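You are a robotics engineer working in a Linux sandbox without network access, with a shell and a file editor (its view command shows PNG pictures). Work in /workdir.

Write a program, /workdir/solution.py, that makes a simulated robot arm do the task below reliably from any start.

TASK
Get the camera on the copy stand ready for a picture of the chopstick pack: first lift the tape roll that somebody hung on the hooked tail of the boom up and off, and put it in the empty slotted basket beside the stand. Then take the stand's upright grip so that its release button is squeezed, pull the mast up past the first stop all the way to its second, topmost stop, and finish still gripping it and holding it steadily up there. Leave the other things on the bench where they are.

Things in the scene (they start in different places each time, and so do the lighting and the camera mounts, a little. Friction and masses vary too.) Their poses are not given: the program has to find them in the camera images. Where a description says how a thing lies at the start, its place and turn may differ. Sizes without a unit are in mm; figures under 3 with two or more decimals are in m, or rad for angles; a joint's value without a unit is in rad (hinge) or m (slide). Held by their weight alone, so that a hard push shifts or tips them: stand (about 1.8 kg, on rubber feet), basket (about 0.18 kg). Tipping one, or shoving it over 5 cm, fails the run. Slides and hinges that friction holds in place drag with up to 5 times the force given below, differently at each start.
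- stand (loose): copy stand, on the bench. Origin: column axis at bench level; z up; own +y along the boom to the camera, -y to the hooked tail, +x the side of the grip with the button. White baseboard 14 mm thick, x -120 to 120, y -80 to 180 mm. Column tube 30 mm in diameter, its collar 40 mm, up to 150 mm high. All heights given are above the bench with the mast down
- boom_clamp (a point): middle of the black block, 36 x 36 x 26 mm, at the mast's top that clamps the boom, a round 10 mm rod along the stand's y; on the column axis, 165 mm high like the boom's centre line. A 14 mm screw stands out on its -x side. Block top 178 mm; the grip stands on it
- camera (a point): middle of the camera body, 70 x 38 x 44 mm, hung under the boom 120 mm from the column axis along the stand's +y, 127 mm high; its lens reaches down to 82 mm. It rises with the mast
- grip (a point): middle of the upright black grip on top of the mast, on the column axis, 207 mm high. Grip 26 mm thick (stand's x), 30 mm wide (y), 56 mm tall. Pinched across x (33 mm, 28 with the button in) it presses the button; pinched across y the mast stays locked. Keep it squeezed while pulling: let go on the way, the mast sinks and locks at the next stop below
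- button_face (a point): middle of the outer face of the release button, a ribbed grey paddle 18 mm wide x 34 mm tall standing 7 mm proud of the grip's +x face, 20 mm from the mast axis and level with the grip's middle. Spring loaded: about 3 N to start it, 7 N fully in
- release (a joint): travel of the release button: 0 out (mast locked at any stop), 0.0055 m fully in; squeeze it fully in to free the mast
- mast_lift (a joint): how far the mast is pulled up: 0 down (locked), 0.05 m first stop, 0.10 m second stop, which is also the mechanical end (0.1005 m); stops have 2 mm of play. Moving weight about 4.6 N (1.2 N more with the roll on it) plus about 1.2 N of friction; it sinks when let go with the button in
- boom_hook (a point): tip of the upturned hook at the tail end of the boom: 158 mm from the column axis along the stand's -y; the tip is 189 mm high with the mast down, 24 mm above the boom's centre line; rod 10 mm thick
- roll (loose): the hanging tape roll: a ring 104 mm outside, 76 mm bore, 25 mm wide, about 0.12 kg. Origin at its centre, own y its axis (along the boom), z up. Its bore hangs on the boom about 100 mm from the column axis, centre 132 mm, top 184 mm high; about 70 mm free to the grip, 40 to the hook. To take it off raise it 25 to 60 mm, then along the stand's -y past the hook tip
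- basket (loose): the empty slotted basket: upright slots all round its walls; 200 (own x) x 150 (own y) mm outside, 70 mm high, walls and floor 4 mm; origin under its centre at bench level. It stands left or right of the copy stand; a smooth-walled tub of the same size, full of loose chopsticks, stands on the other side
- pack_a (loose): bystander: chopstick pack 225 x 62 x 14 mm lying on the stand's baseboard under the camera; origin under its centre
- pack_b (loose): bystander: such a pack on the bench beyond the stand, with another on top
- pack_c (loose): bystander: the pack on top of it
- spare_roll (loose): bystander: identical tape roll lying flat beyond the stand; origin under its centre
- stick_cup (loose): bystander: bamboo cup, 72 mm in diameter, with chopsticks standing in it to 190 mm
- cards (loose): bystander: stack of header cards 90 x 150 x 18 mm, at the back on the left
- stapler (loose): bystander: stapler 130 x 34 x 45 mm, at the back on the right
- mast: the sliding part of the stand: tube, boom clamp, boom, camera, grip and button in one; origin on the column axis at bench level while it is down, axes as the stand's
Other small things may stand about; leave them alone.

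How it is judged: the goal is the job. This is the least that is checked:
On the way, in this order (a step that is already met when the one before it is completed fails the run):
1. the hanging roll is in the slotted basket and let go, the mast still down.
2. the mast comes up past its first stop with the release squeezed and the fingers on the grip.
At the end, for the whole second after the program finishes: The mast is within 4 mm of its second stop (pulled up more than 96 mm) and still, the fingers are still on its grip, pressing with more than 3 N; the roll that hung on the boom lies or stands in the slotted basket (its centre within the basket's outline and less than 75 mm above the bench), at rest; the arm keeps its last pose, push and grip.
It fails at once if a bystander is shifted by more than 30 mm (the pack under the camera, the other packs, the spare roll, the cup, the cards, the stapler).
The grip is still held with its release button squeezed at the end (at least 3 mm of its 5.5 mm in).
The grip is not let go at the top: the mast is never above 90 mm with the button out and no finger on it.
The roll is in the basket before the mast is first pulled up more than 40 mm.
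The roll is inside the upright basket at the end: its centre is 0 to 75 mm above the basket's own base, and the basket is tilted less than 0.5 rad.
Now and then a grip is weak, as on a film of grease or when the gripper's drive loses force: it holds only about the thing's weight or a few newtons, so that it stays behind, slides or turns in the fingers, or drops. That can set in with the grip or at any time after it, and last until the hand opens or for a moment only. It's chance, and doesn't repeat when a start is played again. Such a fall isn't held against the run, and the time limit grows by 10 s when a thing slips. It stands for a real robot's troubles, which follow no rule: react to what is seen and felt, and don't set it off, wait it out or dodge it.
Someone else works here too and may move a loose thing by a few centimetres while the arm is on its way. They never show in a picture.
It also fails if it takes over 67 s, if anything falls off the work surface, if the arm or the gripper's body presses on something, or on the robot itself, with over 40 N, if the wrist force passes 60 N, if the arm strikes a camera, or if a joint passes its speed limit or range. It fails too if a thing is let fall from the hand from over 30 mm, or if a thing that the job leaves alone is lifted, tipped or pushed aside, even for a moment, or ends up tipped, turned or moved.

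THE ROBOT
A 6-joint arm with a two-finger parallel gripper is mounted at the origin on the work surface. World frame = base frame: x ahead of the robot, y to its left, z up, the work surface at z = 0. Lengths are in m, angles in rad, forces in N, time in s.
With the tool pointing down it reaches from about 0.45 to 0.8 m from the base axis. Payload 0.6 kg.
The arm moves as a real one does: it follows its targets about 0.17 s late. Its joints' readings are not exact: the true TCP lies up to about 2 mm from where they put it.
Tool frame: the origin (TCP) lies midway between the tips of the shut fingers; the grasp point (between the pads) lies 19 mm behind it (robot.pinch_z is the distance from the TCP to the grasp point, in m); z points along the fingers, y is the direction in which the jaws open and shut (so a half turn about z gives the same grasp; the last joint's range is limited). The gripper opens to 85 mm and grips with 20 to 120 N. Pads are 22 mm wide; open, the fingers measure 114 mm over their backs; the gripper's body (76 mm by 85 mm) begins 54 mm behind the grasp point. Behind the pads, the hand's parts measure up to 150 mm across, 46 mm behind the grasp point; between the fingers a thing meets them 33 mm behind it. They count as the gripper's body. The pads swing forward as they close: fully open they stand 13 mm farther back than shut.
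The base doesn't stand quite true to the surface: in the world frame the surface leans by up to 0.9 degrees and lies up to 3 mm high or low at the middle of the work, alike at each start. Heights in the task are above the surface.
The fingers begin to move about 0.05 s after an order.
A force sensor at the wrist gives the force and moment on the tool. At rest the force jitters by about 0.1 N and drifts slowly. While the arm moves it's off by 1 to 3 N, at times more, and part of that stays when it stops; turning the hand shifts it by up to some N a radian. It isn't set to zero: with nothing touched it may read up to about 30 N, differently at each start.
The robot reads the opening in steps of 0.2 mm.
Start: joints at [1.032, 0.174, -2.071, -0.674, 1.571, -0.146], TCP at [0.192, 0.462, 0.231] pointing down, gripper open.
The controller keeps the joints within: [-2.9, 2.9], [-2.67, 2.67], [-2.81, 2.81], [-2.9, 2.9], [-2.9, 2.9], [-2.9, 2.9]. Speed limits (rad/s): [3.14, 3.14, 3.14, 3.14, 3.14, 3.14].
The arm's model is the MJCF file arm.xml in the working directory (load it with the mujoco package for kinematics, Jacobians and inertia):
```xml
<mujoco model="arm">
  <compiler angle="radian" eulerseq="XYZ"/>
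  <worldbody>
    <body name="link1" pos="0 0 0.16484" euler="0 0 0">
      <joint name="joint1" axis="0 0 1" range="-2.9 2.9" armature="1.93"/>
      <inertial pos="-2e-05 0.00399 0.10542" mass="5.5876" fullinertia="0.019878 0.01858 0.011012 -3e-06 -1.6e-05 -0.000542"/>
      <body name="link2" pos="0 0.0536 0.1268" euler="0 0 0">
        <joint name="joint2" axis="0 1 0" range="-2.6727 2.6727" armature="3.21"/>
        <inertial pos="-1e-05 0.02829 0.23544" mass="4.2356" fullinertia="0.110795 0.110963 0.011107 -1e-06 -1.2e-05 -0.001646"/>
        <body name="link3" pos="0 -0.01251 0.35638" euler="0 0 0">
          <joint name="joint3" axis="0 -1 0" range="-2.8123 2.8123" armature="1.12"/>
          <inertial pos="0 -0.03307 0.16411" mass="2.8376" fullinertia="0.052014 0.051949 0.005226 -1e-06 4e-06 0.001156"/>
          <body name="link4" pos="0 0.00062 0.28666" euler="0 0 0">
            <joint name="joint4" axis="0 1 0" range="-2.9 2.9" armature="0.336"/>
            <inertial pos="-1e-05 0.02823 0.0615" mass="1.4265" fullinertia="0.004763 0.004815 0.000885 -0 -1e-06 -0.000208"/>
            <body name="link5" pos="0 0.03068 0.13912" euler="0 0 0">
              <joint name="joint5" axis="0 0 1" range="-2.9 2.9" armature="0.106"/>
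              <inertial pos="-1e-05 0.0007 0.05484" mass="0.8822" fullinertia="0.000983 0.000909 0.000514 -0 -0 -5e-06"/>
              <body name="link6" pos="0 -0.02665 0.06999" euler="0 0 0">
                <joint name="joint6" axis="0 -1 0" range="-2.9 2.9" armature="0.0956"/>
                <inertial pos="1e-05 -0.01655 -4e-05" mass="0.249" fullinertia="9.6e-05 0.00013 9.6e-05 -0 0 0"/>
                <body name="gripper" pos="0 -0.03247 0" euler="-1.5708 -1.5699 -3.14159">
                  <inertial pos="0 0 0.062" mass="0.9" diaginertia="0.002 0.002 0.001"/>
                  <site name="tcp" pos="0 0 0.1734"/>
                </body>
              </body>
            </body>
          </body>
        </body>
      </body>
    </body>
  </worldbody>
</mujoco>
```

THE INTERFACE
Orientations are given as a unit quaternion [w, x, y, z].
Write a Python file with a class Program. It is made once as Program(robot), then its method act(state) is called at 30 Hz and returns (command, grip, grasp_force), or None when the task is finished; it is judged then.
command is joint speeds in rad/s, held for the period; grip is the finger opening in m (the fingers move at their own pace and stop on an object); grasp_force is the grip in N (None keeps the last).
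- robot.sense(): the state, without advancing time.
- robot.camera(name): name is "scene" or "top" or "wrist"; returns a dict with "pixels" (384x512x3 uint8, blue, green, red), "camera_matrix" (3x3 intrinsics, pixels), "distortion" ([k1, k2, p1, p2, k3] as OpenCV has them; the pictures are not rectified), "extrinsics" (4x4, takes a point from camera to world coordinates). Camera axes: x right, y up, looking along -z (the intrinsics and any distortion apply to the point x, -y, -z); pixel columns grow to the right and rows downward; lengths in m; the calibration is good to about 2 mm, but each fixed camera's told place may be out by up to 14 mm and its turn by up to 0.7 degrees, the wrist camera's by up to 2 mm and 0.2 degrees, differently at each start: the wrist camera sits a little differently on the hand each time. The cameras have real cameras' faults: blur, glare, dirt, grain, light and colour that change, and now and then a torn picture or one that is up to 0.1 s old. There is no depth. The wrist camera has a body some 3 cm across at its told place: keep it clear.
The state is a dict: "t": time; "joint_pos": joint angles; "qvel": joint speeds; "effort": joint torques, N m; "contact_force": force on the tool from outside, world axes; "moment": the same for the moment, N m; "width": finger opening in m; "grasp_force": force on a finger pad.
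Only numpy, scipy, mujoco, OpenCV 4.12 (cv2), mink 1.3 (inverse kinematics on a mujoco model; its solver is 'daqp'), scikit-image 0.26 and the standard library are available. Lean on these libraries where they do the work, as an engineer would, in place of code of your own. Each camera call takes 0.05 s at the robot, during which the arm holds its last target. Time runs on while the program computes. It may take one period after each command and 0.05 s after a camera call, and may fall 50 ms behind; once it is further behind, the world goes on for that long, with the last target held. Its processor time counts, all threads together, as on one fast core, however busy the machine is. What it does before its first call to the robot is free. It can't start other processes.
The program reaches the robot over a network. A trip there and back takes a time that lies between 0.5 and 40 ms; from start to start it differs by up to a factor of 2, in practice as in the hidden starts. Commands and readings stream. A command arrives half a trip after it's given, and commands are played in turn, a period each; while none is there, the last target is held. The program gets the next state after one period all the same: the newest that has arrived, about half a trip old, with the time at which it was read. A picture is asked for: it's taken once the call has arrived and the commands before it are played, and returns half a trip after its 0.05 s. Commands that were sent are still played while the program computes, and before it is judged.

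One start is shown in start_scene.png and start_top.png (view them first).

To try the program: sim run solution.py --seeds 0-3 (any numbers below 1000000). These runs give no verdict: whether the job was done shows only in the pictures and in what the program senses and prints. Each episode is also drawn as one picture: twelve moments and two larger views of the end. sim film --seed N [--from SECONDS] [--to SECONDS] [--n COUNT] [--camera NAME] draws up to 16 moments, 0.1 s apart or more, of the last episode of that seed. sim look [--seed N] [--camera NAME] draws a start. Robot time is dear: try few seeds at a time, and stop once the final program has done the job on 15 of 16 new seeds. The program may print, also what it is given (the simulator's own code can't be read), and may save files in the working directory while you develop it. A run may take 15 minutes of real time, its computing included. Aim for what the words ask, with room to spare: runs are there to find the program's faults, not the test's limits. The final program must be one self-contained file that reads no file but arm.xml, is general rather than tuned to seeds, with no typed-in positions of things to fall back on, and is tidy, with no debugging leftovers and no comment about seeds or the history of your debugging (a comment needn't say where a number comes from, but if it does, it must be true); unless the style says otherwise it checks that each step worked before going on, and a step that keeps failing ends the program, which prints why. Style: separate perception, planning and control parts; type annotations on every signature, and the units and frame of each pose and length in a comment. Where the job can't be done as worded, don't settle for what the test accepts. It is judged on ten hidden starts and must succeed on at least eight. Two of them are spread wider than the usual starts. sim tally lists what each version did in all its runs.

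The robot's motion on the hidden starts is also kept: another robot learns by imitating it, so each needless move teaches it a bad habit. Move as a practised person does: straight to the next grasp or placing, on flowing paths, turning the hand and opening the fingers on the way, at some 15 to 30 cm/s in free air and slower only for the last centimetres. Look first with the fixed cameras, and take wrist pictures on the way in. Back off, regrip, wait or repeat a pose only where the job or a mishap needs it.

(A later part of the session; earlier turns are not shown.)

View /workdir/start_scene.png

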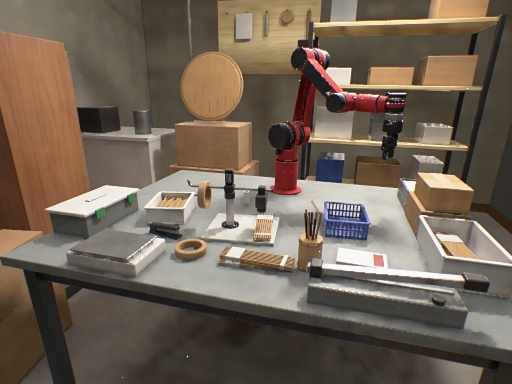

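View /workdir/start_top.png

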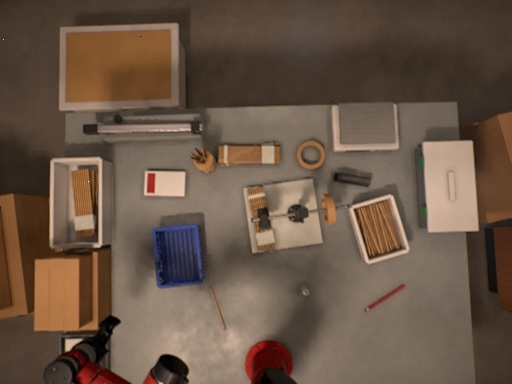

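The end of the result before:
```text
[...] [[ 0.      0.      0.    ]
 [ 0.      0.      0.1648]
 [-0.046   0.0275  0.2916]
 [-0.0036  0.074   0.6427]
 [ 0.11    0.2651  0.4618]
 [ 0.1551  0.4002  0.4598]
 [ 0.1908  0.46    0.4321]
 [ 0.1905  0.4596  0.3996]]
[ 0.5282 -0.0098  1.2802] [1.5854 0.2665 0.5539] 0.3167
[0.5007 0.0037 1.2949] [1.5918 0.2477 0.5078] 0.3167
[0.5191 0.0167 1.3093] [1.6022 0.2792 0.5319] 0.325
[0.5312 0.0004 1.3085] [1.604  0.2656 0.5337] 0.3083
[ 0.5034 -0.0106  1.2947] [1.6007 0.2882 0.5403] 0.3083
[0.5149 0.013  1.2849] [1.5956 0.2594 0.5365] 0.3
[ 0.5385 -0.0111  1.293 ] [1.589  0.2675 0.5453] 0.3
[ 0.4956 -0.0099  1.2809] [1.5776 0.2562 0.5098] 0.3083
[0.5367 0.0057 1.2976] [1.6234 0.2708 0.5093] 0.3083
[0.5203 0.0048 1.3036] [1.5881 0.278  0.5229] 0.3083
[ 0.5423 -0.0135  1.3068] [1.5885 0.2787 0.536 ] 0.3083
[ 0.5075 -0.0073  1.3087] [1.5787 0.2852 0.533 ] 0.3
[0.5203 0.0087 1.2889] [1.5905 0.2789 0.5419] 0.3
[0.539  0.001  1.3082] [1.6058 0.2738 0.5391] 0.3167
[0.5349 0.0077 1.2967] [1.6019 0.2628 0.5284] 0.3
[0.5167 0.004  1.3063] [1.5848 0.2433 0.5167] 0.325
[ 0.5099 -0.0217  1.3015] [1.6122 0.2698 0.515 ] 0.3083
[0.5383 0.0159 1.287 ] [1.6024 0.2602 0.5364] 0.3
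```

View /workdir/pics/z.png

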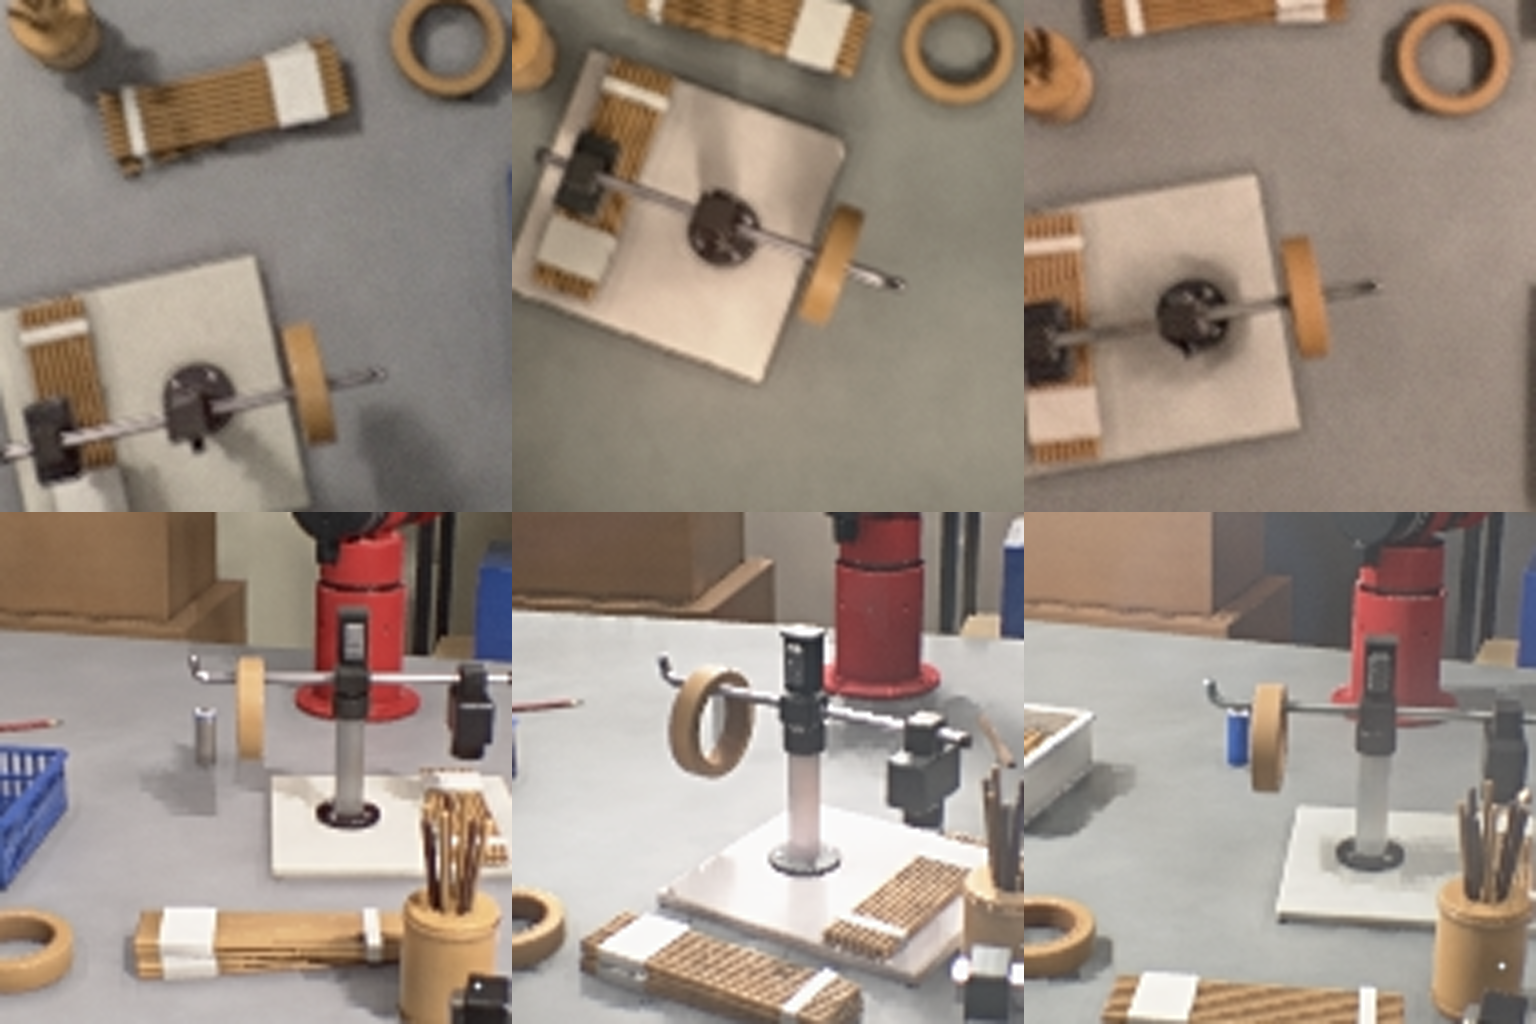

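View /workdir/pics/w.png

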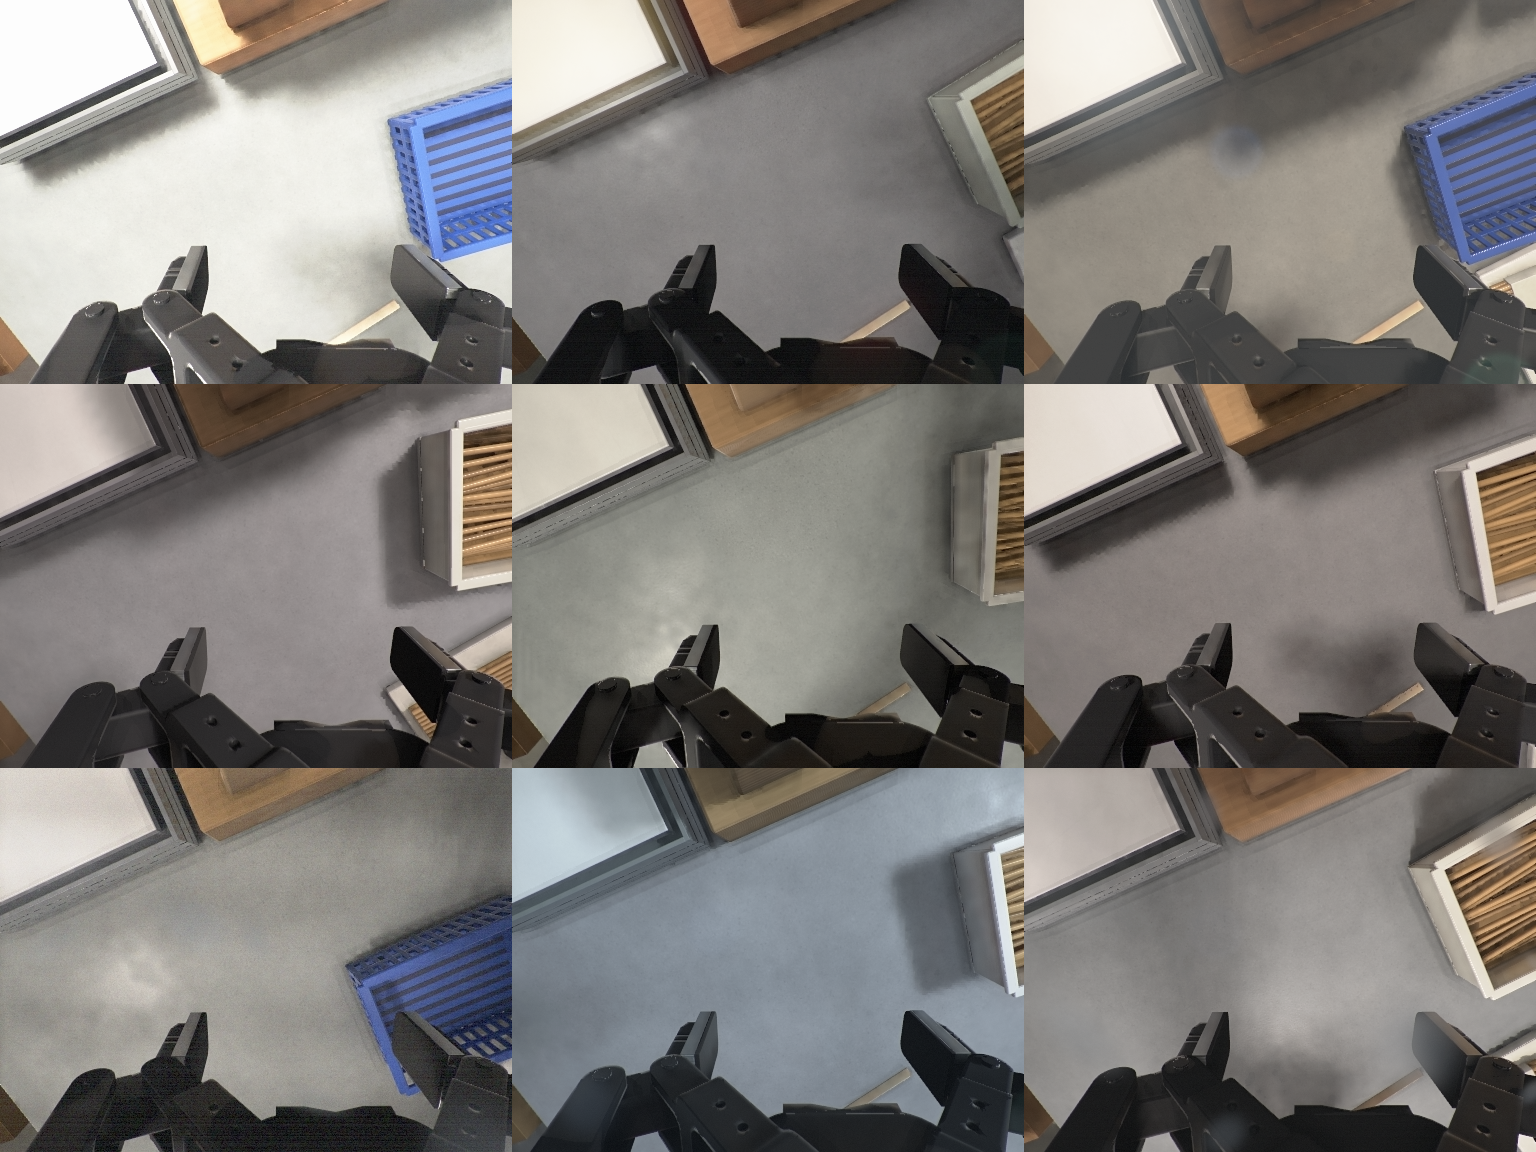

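```bash
cd /workdir; mkdir -p src; cat > src/a_head.py <<'E'
"""Clear a copy stand's boom of a tape roll, then pull its mast up to the top stop and hold it.

Units are m, rad, N and s throughout; image positions are in pixels (column, row).
Frames: "world" is the robot's base frame; "tool" has its origin at the TCP, z along the fingers
and y along the jaws' travel; "stand", "roll" and "basket" are the things' own frames as the task
describes them. A Pose is a 4x4 matrix that takes points from a thing's frame to the world.
"""
from collections import deque
from collections.abc import Callable, Generator, Sequence
from typing import Any, NamedTuple

import cv2
import mink
import mujoco
import numpy as np
from scipy.spatial.transform import Rotation
from skimage.feature import peak_local_max

cv2.setNumThreads(1)

Array = np.ndarray
Pose = np.ndarray  # 4x4, own frame -> world, m
Vector = Sequence[float] | np.ndarray


# ======================================================================================
# Geometry of the things
# ======================================================================================

def make_pose(position: Vector, turn: Vector = (0.0, 0.0, 0.0)) -> Pose:
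    """Pose from a position (m) and a rotation vector (rad), both in the parent frame."""
    pose = np.eye(4)
    pose[:3, :3] = cv2.Rodrigues(np.array(turn, float))[0]
    pose[:3, 3] = position
    return pose


def transform(pose: Pose, points: Vector) -> Array:
    """Points (..., 3; m) taken from the pose's own frame to its parent frame."""
    return np.asarray(points) @ pose[:3, :3].T + pose[:3, 3]


def yaw_of(pose: Pose) -> float:
    """Heading of the pose's x axis about the world's z (rad)."""
    return float(np.arctan2(pose[1, 0], pose[0, 0]))


def grid(*axes: Vector) -> Array:
    """Every combination of the axes' values, one per row."""
    return np.stack(np.meshgrid(*axes, indexing="ij"), -1).reshape(-1, len(axes)).astype(float)


def cylinder(radius: float, ends: Vector, axis: int = 2, sides: int = 24) -> Array:
    """Points on circles round a coordinate axis, one circle at each of `ends` along it (m)."""
    angle, along = grid(np.arange(sides) * 2 * np.pi / sides, ends).T
    return np.roll(np.c_[along, radius * np.cos(angle), radius * np.sin(angle)], axis, axis=1)


BRIGHT, DARK, TAN, BLUE, PLAIN = range(5)  # what sets a part off from its background


class Part(NamedTuple):
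    """A convex piece of a thing."""
    corners: Array  # (n, 3), m, in the thing's frame
    cue: int  # a PLAIN part only hides others
    hides: bool = True  # False for a part that lies behind the rest


ROLL_RADIUS, BORE_RADIUS, ROLL_WIDTH = 0.052, 0.038, 0.025  # m
ROLL_ON_BOOM = np.array([0.0, -0.100, 0.132])  # m, stand frame: the hanging roll's usual centre
BOOM_HEIGHT = 0.165  # m, stand frame
HOOK_Y = -0.158  # m, stand frame
GRIP_TOP = 0.235  # m, stand frame, mast down
BASKET_HALF = np.array([0.100, 0.075])  # m, basket frame
BASKET_HEIGHT, BASKET_WALL = 0.070, 0.004  # m

ROLL = [Part(cylinder(ROLL_RADIUS, (-ROLL_WIDTH / 2, ROLL_WIDTH / 2), axis=1, sides=36), TAN)]
BASKET = [Part(grid((-0.100, 0.100), (-0.075, 0.075), (0.0, BASKET_HEIGHT)), BLUE)]
STAND_BASE = [
    Part(grid((-0.120, 0.120), (-0.080, 0.180), (0.014,)), BRIGHT, hides=False),  # baseboard
    Part(cylinder(0.032, (0.014, 0.020)), DARK),  # the column's foot
    Part(cylinder(0.015, (0.020, 0.130)), PLAIN),  # column
    Part(cylinder(0.020, (0.130, 0.150)), DARK),  # collar
]
MAST = [
    Part(grid((-0.018, 0.018), (-0.018, 0.018), (0.152, 0.178)), DARK),  # boom clamp
    Part(grid((-0.032, -0.018), (-0.007, 0.007), (0.158, 0.172)), PLAIN),  # its screw
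    Part(grid((-0.013, 0.013), (-0.015, 0.015), (0.178, GRIP_TOP)), DARK),  # grip
    Part(grid((0.013, 0.020), (-0.009, 0.009), (0.190, 0.224)), PLAIN),  # button
    Part(grid((-0.005, 0.005), (HOOK_Y, 0.165), (0.160, 0.170)), PLAIN),  # boom
    Part(grid((-0.005, 0.005), (HOOK_Y - 0.005, HOOK_Y + 0.008), (0.160, 0.194)), PLAIN),  # hook
    Part(grid((-0.035, 0.035), (0.101, 0.139), (0.105, 0.149)), DARK),  # camera
    Part(grid((-0.012, 0.012), (0.108, 0.132), (0.149, 0.176)), PLAIN),  # its hanger
]
STAND = STAND_BASE + MAST


def placed(parts: Sequence[Part], pose: Pose) -> list[Part]:
    """The parts with their corners taken to the pose's parent frame."""
    return [part._replace(corners=transform(pose, part.corners)) for part in parts]


def hand_parts(width: float) -> list[Part]:
    """The gripper, opened to `width` (m), in the tool frame."""
    pad = width / 2
    back = 0.013 * (width / 0.085) ** 2  # m, how far the pads have swung back
    finger = grid((-0.012, 0.012), (pad - 0.001, pad + 0.016), (0.002 - back, -0.050 - back))
    links = np.r_[grid((-0.020, 0.020), (pad, pad + 0.034), (-0.040 - back,)),
                  grid((-0.020, 0.020), (0.0, 0.070), (-0.090,))]
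    body = grid((-0.038, 0.038), (-0.043, 0.043), (-0.083, -0.110))
    return [Part(corners, PLAIN) for corners in
            (finger, finger * (1, -1, 1), links, links * (1, -1, 1), body)]


E
cat > src/b_percep.py <<'E'
# ======================================================================================
# Perception
# ======================================================================================

class View:
    """One calibrated picture, turned into a map for each cue."""

    def __init__(self, shot: dict[str, Array]) -> None:
        self.matrix = shot["camera_matrix"]
        self.distortion = shot["distortion"]
        self.eye = shot["extrinsics"][:3, 3]  # m, world
        self.axes = shot["extrinsics"][:3, :3] * (1, -1, -1)  # right, down, ahead; world
        smooth = cv2.GaussianBlur(shot["pixels"].astype(np.float32), (0, 0), 0.8)
        blue, green, red = cv2.split(smooth)
        grey = (blue + green + red) / 3
        level = np.float32(np.median(grey[::8, ::8]) + 10)
        # Scaled so that a step of 1 is a clear edge in every map.
        light = 5 * grey / level
        tan = 10 * (red - blue) / (grey + level)
        self.cues = np.stack([light, -light, tan, -tan])
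        self.size = np.array(grey.shape[::-1])  # px

    def project(self, points: Array) -> Array:
        """Pixels (..., 2) of world points (..., 3; m), usable well beyond the picture's edge."""
        local = (points - self.eye) @ self.axes
        depth = np.maximum(local[..., 2], 0.01)
        x, y = local[..., 0] / depth, local[..., 1] / depth
        k1, k2, p1, p2, k3 = self.distortion
        r2 = np.minimum(x * x + y * y, 1.3)  # the lens polynomial folds back farther out
        radial = 1 + r2 * (k1 + r2 * (k2 + r2 * k3))
        bent = np.stack([x * radial + 2 * p1 * x * y + p2 * (r2 + 2 * x * x),
                         y * radial + 2 * p2 * x * y + p1 * (r2 + 2 * y * y)], -1)
        return bent * np.diag(self.matrix)[:2] + self.matrix[:2, 2]

    def read(self, cue: int | Array, pixels: Array) -> Array:
        """A cue's value at the nearest whole pixels (..., 2)."""
        column = np.clip((pixels[..., 0] + 0.5).astype(np.int32), 0, self.size[0] - 1)
        row = np.clip((pixels[..., 1] + 0.5).astype(np.int32), 0, self.size[1] - 1)
        return self.cues.take((cue * self.size[1] + row) * self.size[0] + column)

    def read_finely(self, cue: Array, pixels: Array) -> Array:
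        """Interpolated values at pixels (n, m, 2), with one cue (n,) for each row."""
        maps = pixels.astype(np.float32)
        values = [cv2.remap(image, maps, None, cv2.INTER_LINEAR, borderMode=cv2.BORDER_REPLICATE)
                  for image in self.cues]
        return np.array(values)[cue, np.arange(len(cue))]


class Outline(NamedTuple):
    """Samples along the edges that a thing should show in a view."""
    points: Array  # (n, 3), m, in the thing's frame
    normals: Array  # (n, 2), outward unit vectors in the picture
    cues: Array  # (n,)


class Fit(NamedTuple):
    pose: Pose
    support: float  # share of the expected outline that was found, 0 to 1


def outline(view: View, parts: Sequence[Part], pose: Pose, screens: Sequence[Part]) -> Outline:
    """The parts' silhouettes, less what overlaps another part or a screen (world frame)."""
    cover = np.zeros(view.size[::-1], np.uint8)  # how many silhouettes lie on each pixel
    samples = [np.empty((0, 7))]
    for index, part in enumerate([*placed(parts, pose), *screens]):
        pixels = view.project(part.corners)
        hull = cv2.convexHull(pixels.astype(np.float32), returnPoints=False)[:, 0]
        if part.hides:
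            polygon = np.round(pixels[hull]).astype(np.int32)
            mask = cv2.fillConvexPoly(np.zeros_like(cover), polygon, 1)
            cover += cv2.polylines(mask, [polygon], True, 1, 3)
        if index >= len(parts) or part.cue == PLAIN:
            continue
        loop = np.r_[hull, hull[0]]
        sides = np.diff(pixels[loop], axis=0)
        lengths = np.linalg.norm(sides, axis=1) + 1e-9
        marks = np.r_[0, np.cumsum(lengths)]
        along = np.arange(1.0, marks[-1], np.clip(marks[-1] / 100, 3.0, 10.0))
        side = np.searchsorted(marks, along) - 1
        points = [np.interp(along, marks, values) for values in parts[index].corners[loop].T]
        normals = sides[side, ::-1] * (1, -1) / lengths[side, None]
        samples.append(np.c_[np.transpose(points), normals,
                             np.tile((part.cue, part.hides), (len(along), 1))])
    rows = np.concatenate(samples)
    pixels = np.round(view.project(transform(pose, rows[:, :3]))).astype(int)
    inside = np.all((pixels > 3) & (pixels < view.size - 4), axis=1)
    rows, pixels = rows[inside], pixels[inside]
    rows = rows[cover[pixels[:, 1], pixels[:, 0]] <= rows[:, 6]]
    return Outline(rows[:, :3], rows[:, 3:5], rows[:, 5].astype(int))


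def slide_outline(view: View, edges: Outline, pose: Pose, reach: Vector) -> Pose:
    """The best match among level shifts of the pose, within +-reach (own x, y in m; yaw in rad)."""
    points, normals, cues = (field[::1 + len(edges.cues) // 110] for field in edges)
    offsets = points @ pose[:3, :3].T
    distance = np.linalg.norm(pose[:3, 3] + offsets - view.eye, axis=1).mean()
    step = max(2 * distance / view.matrix[0, 0], np.sqrt(reach[0] * reach[1]) / 12)  # m
    gap = max(2.0, 0.8 * step * view.matrix[0, 0] / distance) * normals.astype(np.float32)  # px
    x, y, turns = (size * np.arange(-round(limit / size), round(limit / size) + 1)
                   for limit, size in zip(reach, (step, step, 0.07)))
    shifts = grid(x, y).astype(np.float32)
    level = make_pose((0, 0, 0), (0, 0, yaw_of(pose)))[:3, :2].T
    best_score, best_pose = -np.inf, pose
    for turn in turns:
        spin = make_pose((0, 0, 0), (0, 0, turn))
        world = pose[:3, 3] + transform(spin, offsets)
        pixels = view.project(world)
        slope = (view.project(world + 0.01 * level[:, None]) - pixels) / 0.01
        moved = pixels.astype(np.float32) + np.tensordot(shifts, slope.astype(np.float32), 1)
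        contrast = view.read(cues, moved - gap) - view.read(cues, moved + gap)
        scores = np.clip(contrast, -1.0, 1.0).mean(axis=1)
        if scores.max() > best_score:
            best_score, best_pose = scores.max(), spin @ pose
            best_pose[:3, 3] = pose[:3, 3] + shifts[scores.argmax()] @ level
    return best_pose


def edge_offsets(view: View, edges: Outline, pose: Pose, radius: int) -> tuple[Array, Array]:
    """How far out along its normal (px) each sample's edge lies, and how clear it is (0 to 1)."""
    steps = np.arange(-radius - 2, radius + 3)
    pixels = view.project(transform(pose, edges.points))
    profile = view.read_finely(edges.cues, pixels[:, None] + steps[:, None] * edges.normals[:, None])
    fall = profile[:, :-2] - profile[:, 2:]
    nearness = 1 - 0.5 * (steps[2:-2] / radius) ** 2
    peak = 1 + np.argmax(fall[:, 1:-1] * nearness, axis=1)
    before, top, after = (fall[np.arange(len(peak)), peak + k] for k in (-1, 0, 1))
    fraction = np.clip((after - before) / (2 * np.maximum(2 * top - before - after, 1e-6)), -1, 1)
    return steps[peak + 1] + fraction, np.clip((top - 0.1) / 0.3, 0.0, 1.0)


def fit_outline(view: View, parts: Sequence[Part], guess: Pose, reach: Vector, slack: Vector,
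                screens: Sequence[Part] = ()) -> Fit:
    """Match a thing's silhouette to the picture: a search within `reach`, then Gauss-Newton steps.

    `slack` is the expected error left after the search, along (m) and about (rad) its own axes.
    """
    edges = outline(view, parts, guess, screens)
    if len(edges.cues) < 12:
        return Fit(guess, 0.0)
    start = slide_outline(view, edges, guess, reach)
    stiffness = np.diag(1 / np.square(slack))
    change, pose = np.zeros(6), start
    edges = outline(view, parts, pose, screens)
    if len(edges.cues) < 12:
        return Fit(guess, 0.0)
    nudges = [make_pose(nudge[:3], nudge[3:]) for nudge in 1e-4 * np.eye(7, 6)]
    for radius in (7, 4, 2):
        offsets, clarity = edge_offsets(view, edges, pose, radius)
        pixels = view.project(np.array([transform(pose @ nudge, edges.points) for nudge in nudges]))
        slope = np.sum((pixels[:6] - pixels[6]) * edges.normals, axis=2).T / 1e-4
        step = np.zeros(6)
        for scale in radius * np.array([1.0, 0.5, 0.3, 0.3]):
            weighted = slope.T * clarity / (1 + ((offsets - slope @ step) / scale) ** 2)
            step = np.linalg.solve(weighted @ slope + stiffness,
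                                   weighted @ offsets - stiffness @ change)
        change += step
        pose = start @ make_pose(change[:3], change[3:])
    offsets, clarity = edge_offsets(view, edges, pose, 4)
    return Fit(pose, float(np.mean(clarity * (np.abs(offsets) < 1.6))))


BENCH_CELL = 0.005  # m
BENCH_X, BENCH_Y = np.arange(0.15, 0.95, BENCH_CELL), np.arange(-0.65, 0.65, BENCH_CELL)  # m, world
RESTING = (0.01, 0.01, 0.002, 0.003, 0.003, 0.1)  # slack of a thing that stands on the bench


def bench_map(view: View, cue: int, height: float) -> Array:
    """A cue resampled on the BENCH_X by BENCH_Y grid at a height (m, world)."""
    values = view.read(cue, view.project(grid(BENCH_X, BENCH_Y, (height,))))
    return values.reshape(len(BENCH_X), len(BENCH_Y))


def blobs(chart: Array, radius: float, count: int) -> Array:
    """World x, y (m) of the strongest spots of about this radius (m) on a bench map."""
    sigma = radius / BENCH_CELL / 1.5
    spots = cv2.GaussianBlur(chart, (0, 0), sigma) - cv2.GaussianBlur(chart, (0, 0), 2 * sigma)
    cells = peak_local_max(spots, min_distance=6, num_peaks=count)
    return np.c_[BENCH_X[cells[:, 0]], BENCH_Y[cells[:, 1]]]


def find_stand(top: View) -> Fit:
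    """Search the whole bench for a dark column and camera over a white board, with a roll behind."""
    board = grid((-0.10, -0.06, 0.06, 0.10), (-0.06, -0.02, 0.02, 0.06), (0.014,))  # m, stand frame
    black = np.r_[grid((-0.02, 0.0, 0.02), (0.12,), (0.149,)), grid((0,), (0,), (0.1, 0.15, 0.2))]
    roll = grid(np.arange(-0.14, -0.05, 0.01), (-0.035, -0.02, 0.02, 0.035), (0.16,))[:, [1, 0, 2]]
    spins = Rotation.from_rotvec(grid((0,), (0,), np.arange(-np.pi, np.pi, 0.07))).as_matrix()
    guesses = []
    for x, y in blobs(bench_map(top, DARK, 0.10), 0.03, 12):
        on_board, on_black, on_roll = (top.project(points @ spins.transpose(0, 2, 1) + (x, y, 0))
                                       for points in (board, black, roll))
        tan = top.read(TAN, on_roll).reshape(len(spins), -1, 4).mean(axis=2)
        scores = (np.quantile(top.read(BRIGHT, on_board), 0.25, axis=1)
                  - top.read(BRIGHT, on_black).mean(axis=1)
                  + tan.max(axis=1) - top.read(TAN, on_board).mean(axis=1))
        pose = make_pose((x, y, 0.0))
        pose[:3, :3] = spins[scores.argmax()]
        guesses.append((scores.max(), pose))
    guesses.sort(key=lambda guess: -guess[0])
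    fits = [fit_outline(top, STAND, pose, (0.025, 0.025, 0.2), RESTING) for _, pose in guesses[:3]]
    return max(fits, key=lambda fit: fit.support)


def find_basket(top: View, screens: Sequence[Part]) -> Fit:
    """Search the whole bench for the slotted basket, the only large blue thing on it."""
    fits = [fit_outline(top, BASKET, make_pose((x, y, 0.0), (0, 0, yaw)), (0.025, 0.025, 0.4),
                        RESTING, screens)
            for x, y in blobs(bench_map(top, BLUE, 0.04), 0.08, 1)
            for yaw in np.pi / 4 * np.arange(-1, 3)]
    return max(fits, key=lambda fit: fit.support)


E
cat > dev/lib.py <<'E'
import glob,pickle,time
exec(''.join(open(f).read() for f in sorted(glob.glob('/workdir/src/*.py'))))
np.set_printoptions(precision=4,suppress=True,linewidth=170)
def load(n): return pickle.load(open(f'/workdir/data/{n}.pkl','rb'))
def draw(shot,items,scale=2,crop=None):
    v=View(shot); im=cv2.resize(shot['pixels'],None,fx=scale,fy=scale,interpolation=cv2.INTER_CUBIC)
    for parts,pose,scr in items:
        e=outline(v,parts,pose,scr)
        if len(e.cues)==0: continue
        o,c=edge_offsets(v,e,pose,4)
        for p,oo,cc in zip(v.project(transform(pose,e.points)),o,c):
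            cv2.circle(im,tuple(np.round((p+.5)*scale-.5).astype(int).tolist()),1,(0,255,0) if abs(oo)<1.6 and cc>.5 else (0,0,255),-1)
    return im
def sheet(ims,n,fn):
    while len(ims)%n: ims=ims+[np.zeros_like(ims[0])]
    cv2.imwrite('/workdir/pics/'+fn,np.vstack([np.hstack(ims[i:i+n]) for i in range(0,len(ims),n)]))
def p6(T): return np.r_[T[:3,3]*1000,np.degrees([T[0,2],T[1,2],yaw_of(T)])].round(1)
E
cat > dev/t2.py <<'E'
exec(open('dev/lib.py').read())
ims=[]
for i in range(18):
    d=load(f's{i}'); t=time.process_time(); v=View(d['top']); s=find_stand(v); t1=time.process_time()
    r=fit_outline(v,ROLL,s.pose@make_pose(ROLL_ON_BOOM),(0,.04,0),(.002,.01,.001,.02,.001,.1))
    scr=placed(MAST,s.pose)+placed(ROLL,r.pose)
    b=find_basket(v,scr); t2=time.process_time()
    print(i,p6(s.pose)[[0,1,5]],'%.2f'%s.support,p6(np.linalg.inv(s.pose)@r.pose)[[0,1,5]],'%.2f'%r.support,p6(b.pose)[[0,1,5]],'%.2f'%b.support,p6(np.linalg.inv(s.pose)@b.pose)[[0,1]],'%.3f %.3f'%(t1-t,t2-t1))
    ims.append(draw(d['top'],[(STAND,s.pose,[]),(ROLL,r.pose,[]),(BASKET,b.pose,scr)])[260:600,210:850])
sheet(ims,3,'z.png')
E
OMP_NUM_THREADS=1 python dev/t2.py
```

View /workdir/pics/z.png

```text
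0 [ 627.3 -123.   -36.7] 0.94 [  0.2 -97.4  -0.3] 1.00 [440.1 382.   -5.9] 0.93 [-451.9  293. ] 0.028 0.023
1 [555.3 122.4  10.4] 0.96 [  -0.3 -102.9    0.1] 1.00 [ 528.9 -426.4   -0.7] 0.81 [-125.2 -535. ] 0.028 0.023
2 [517.4  73.4   9.5] 0.97 [ -0.5 -99.4   0.6] 0.96 [429.9 387.8   1.4] 0.75 [-34.2 324.6] 0.024 0.023
3 [420.9  54.1  13.8] 0.92 [   0.5 -101.2   -0.1] 1.00 [ 548.2 -322.     5.1] 0.79 [  33.9 -395.5] 0.023 0.022
4 [579.2  43.8 -19.7] 0.92 [  -0.  -100.6    0.5] 1.00 [ 510.3 -401.7   -2.3] 1.00 [  85.4 -442.6] 0.024 0.023
5 [ 478.2 -148.6  -12.5] 1.00 [  -0.1 -102.8    0.7] 0.96 [ 430.5 -376.6   -4.2] 0.78 [   2.8 -233. ] 0.024 0.022
6 [576.7  47.   24.3] 0.88 [ -0.  -98.5   0. ] 1.00 [353.1 310.4   3.5] 1.00 [-95.1 332.2] 0.023 0.023
7 [556.1 -74.3 -26.5] 0.91 [ -0.2 -98.9  -0.6] 0.93 [ 429.3 -275.8    0.8] 0.81 [ -23.7 -236.8] 0.026 0.024
8 [499.1  35.4  14.7] 0.92 [  -0.4 -102.8    0.3] 1.00 [ 501.6 -467.5   -1.6] 0.81 [-125.5 -487. ] 0.026 0.024
9 [466.4 -56.4  -5.5] 0.95 [ -0.5 -98.7  -1. ] 0.88 [ 396.3 -348.6    0.5] 0.79 [ -41.9 -297.5] 0.025 0.023
10 [512.5  33.6  15.2] 0.94 [   0.1 -106.8    0. ] 0.96 [ 557.1 -289.5    4.5] 0.80 [ -41.6 -323.5] 0.025 0.023
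11 [522.3   6.4 -27.7] 0.93 [  0.3 -94.1   0.8] 0.99 [ 420.9 -306.4    6.2] 0.82 [  55.6 -324. ] 0.024 0.023
12 [502.7  82.1  10. ] 0.91 [   0.  -101.    -0.3] 1.00 [482.7 467.2   1.7] 0.84 [ 47.3 382.7] 0.024 0.023
13 [517.5  43.8  -1.1] 0.94 [ -0.3 -97.7  -0.9] 0.96 [409.1 399.4  -2.1] 0.85 [-114.9  353.5] 0.026 0.024
14 [ 526.6 -118.4   -9.3] 0.92 [  -0.3 -104.1    0.5] 0.93 [ 479.8 -348.6   -0.2] 0.76 [  -9.2 -234.7] 0.026 0.023
15 [564.4 -11.5  -6. ] 0.94 [   0.1 -107.3   -0.8] 0.96 [ 460.1 -275.9    4.3] 0.80 [ -75.9 -274. ] 0.025 0.024
16 [533.   40.4  14.2] 0.90 [   0.3 -105.5   -0.1] 1.00 [410.5 354.7   7.4] 0.81 [-41.5 334.8] 0.025 0.023
17 [538.7  59.3  -3.7] 0.99 [   0.3 -103.4    0.3] 1.00 [ 442.7 -353.1   -5.6] 0.80 [ -68.8 -417.8] 0.024 0.024
```

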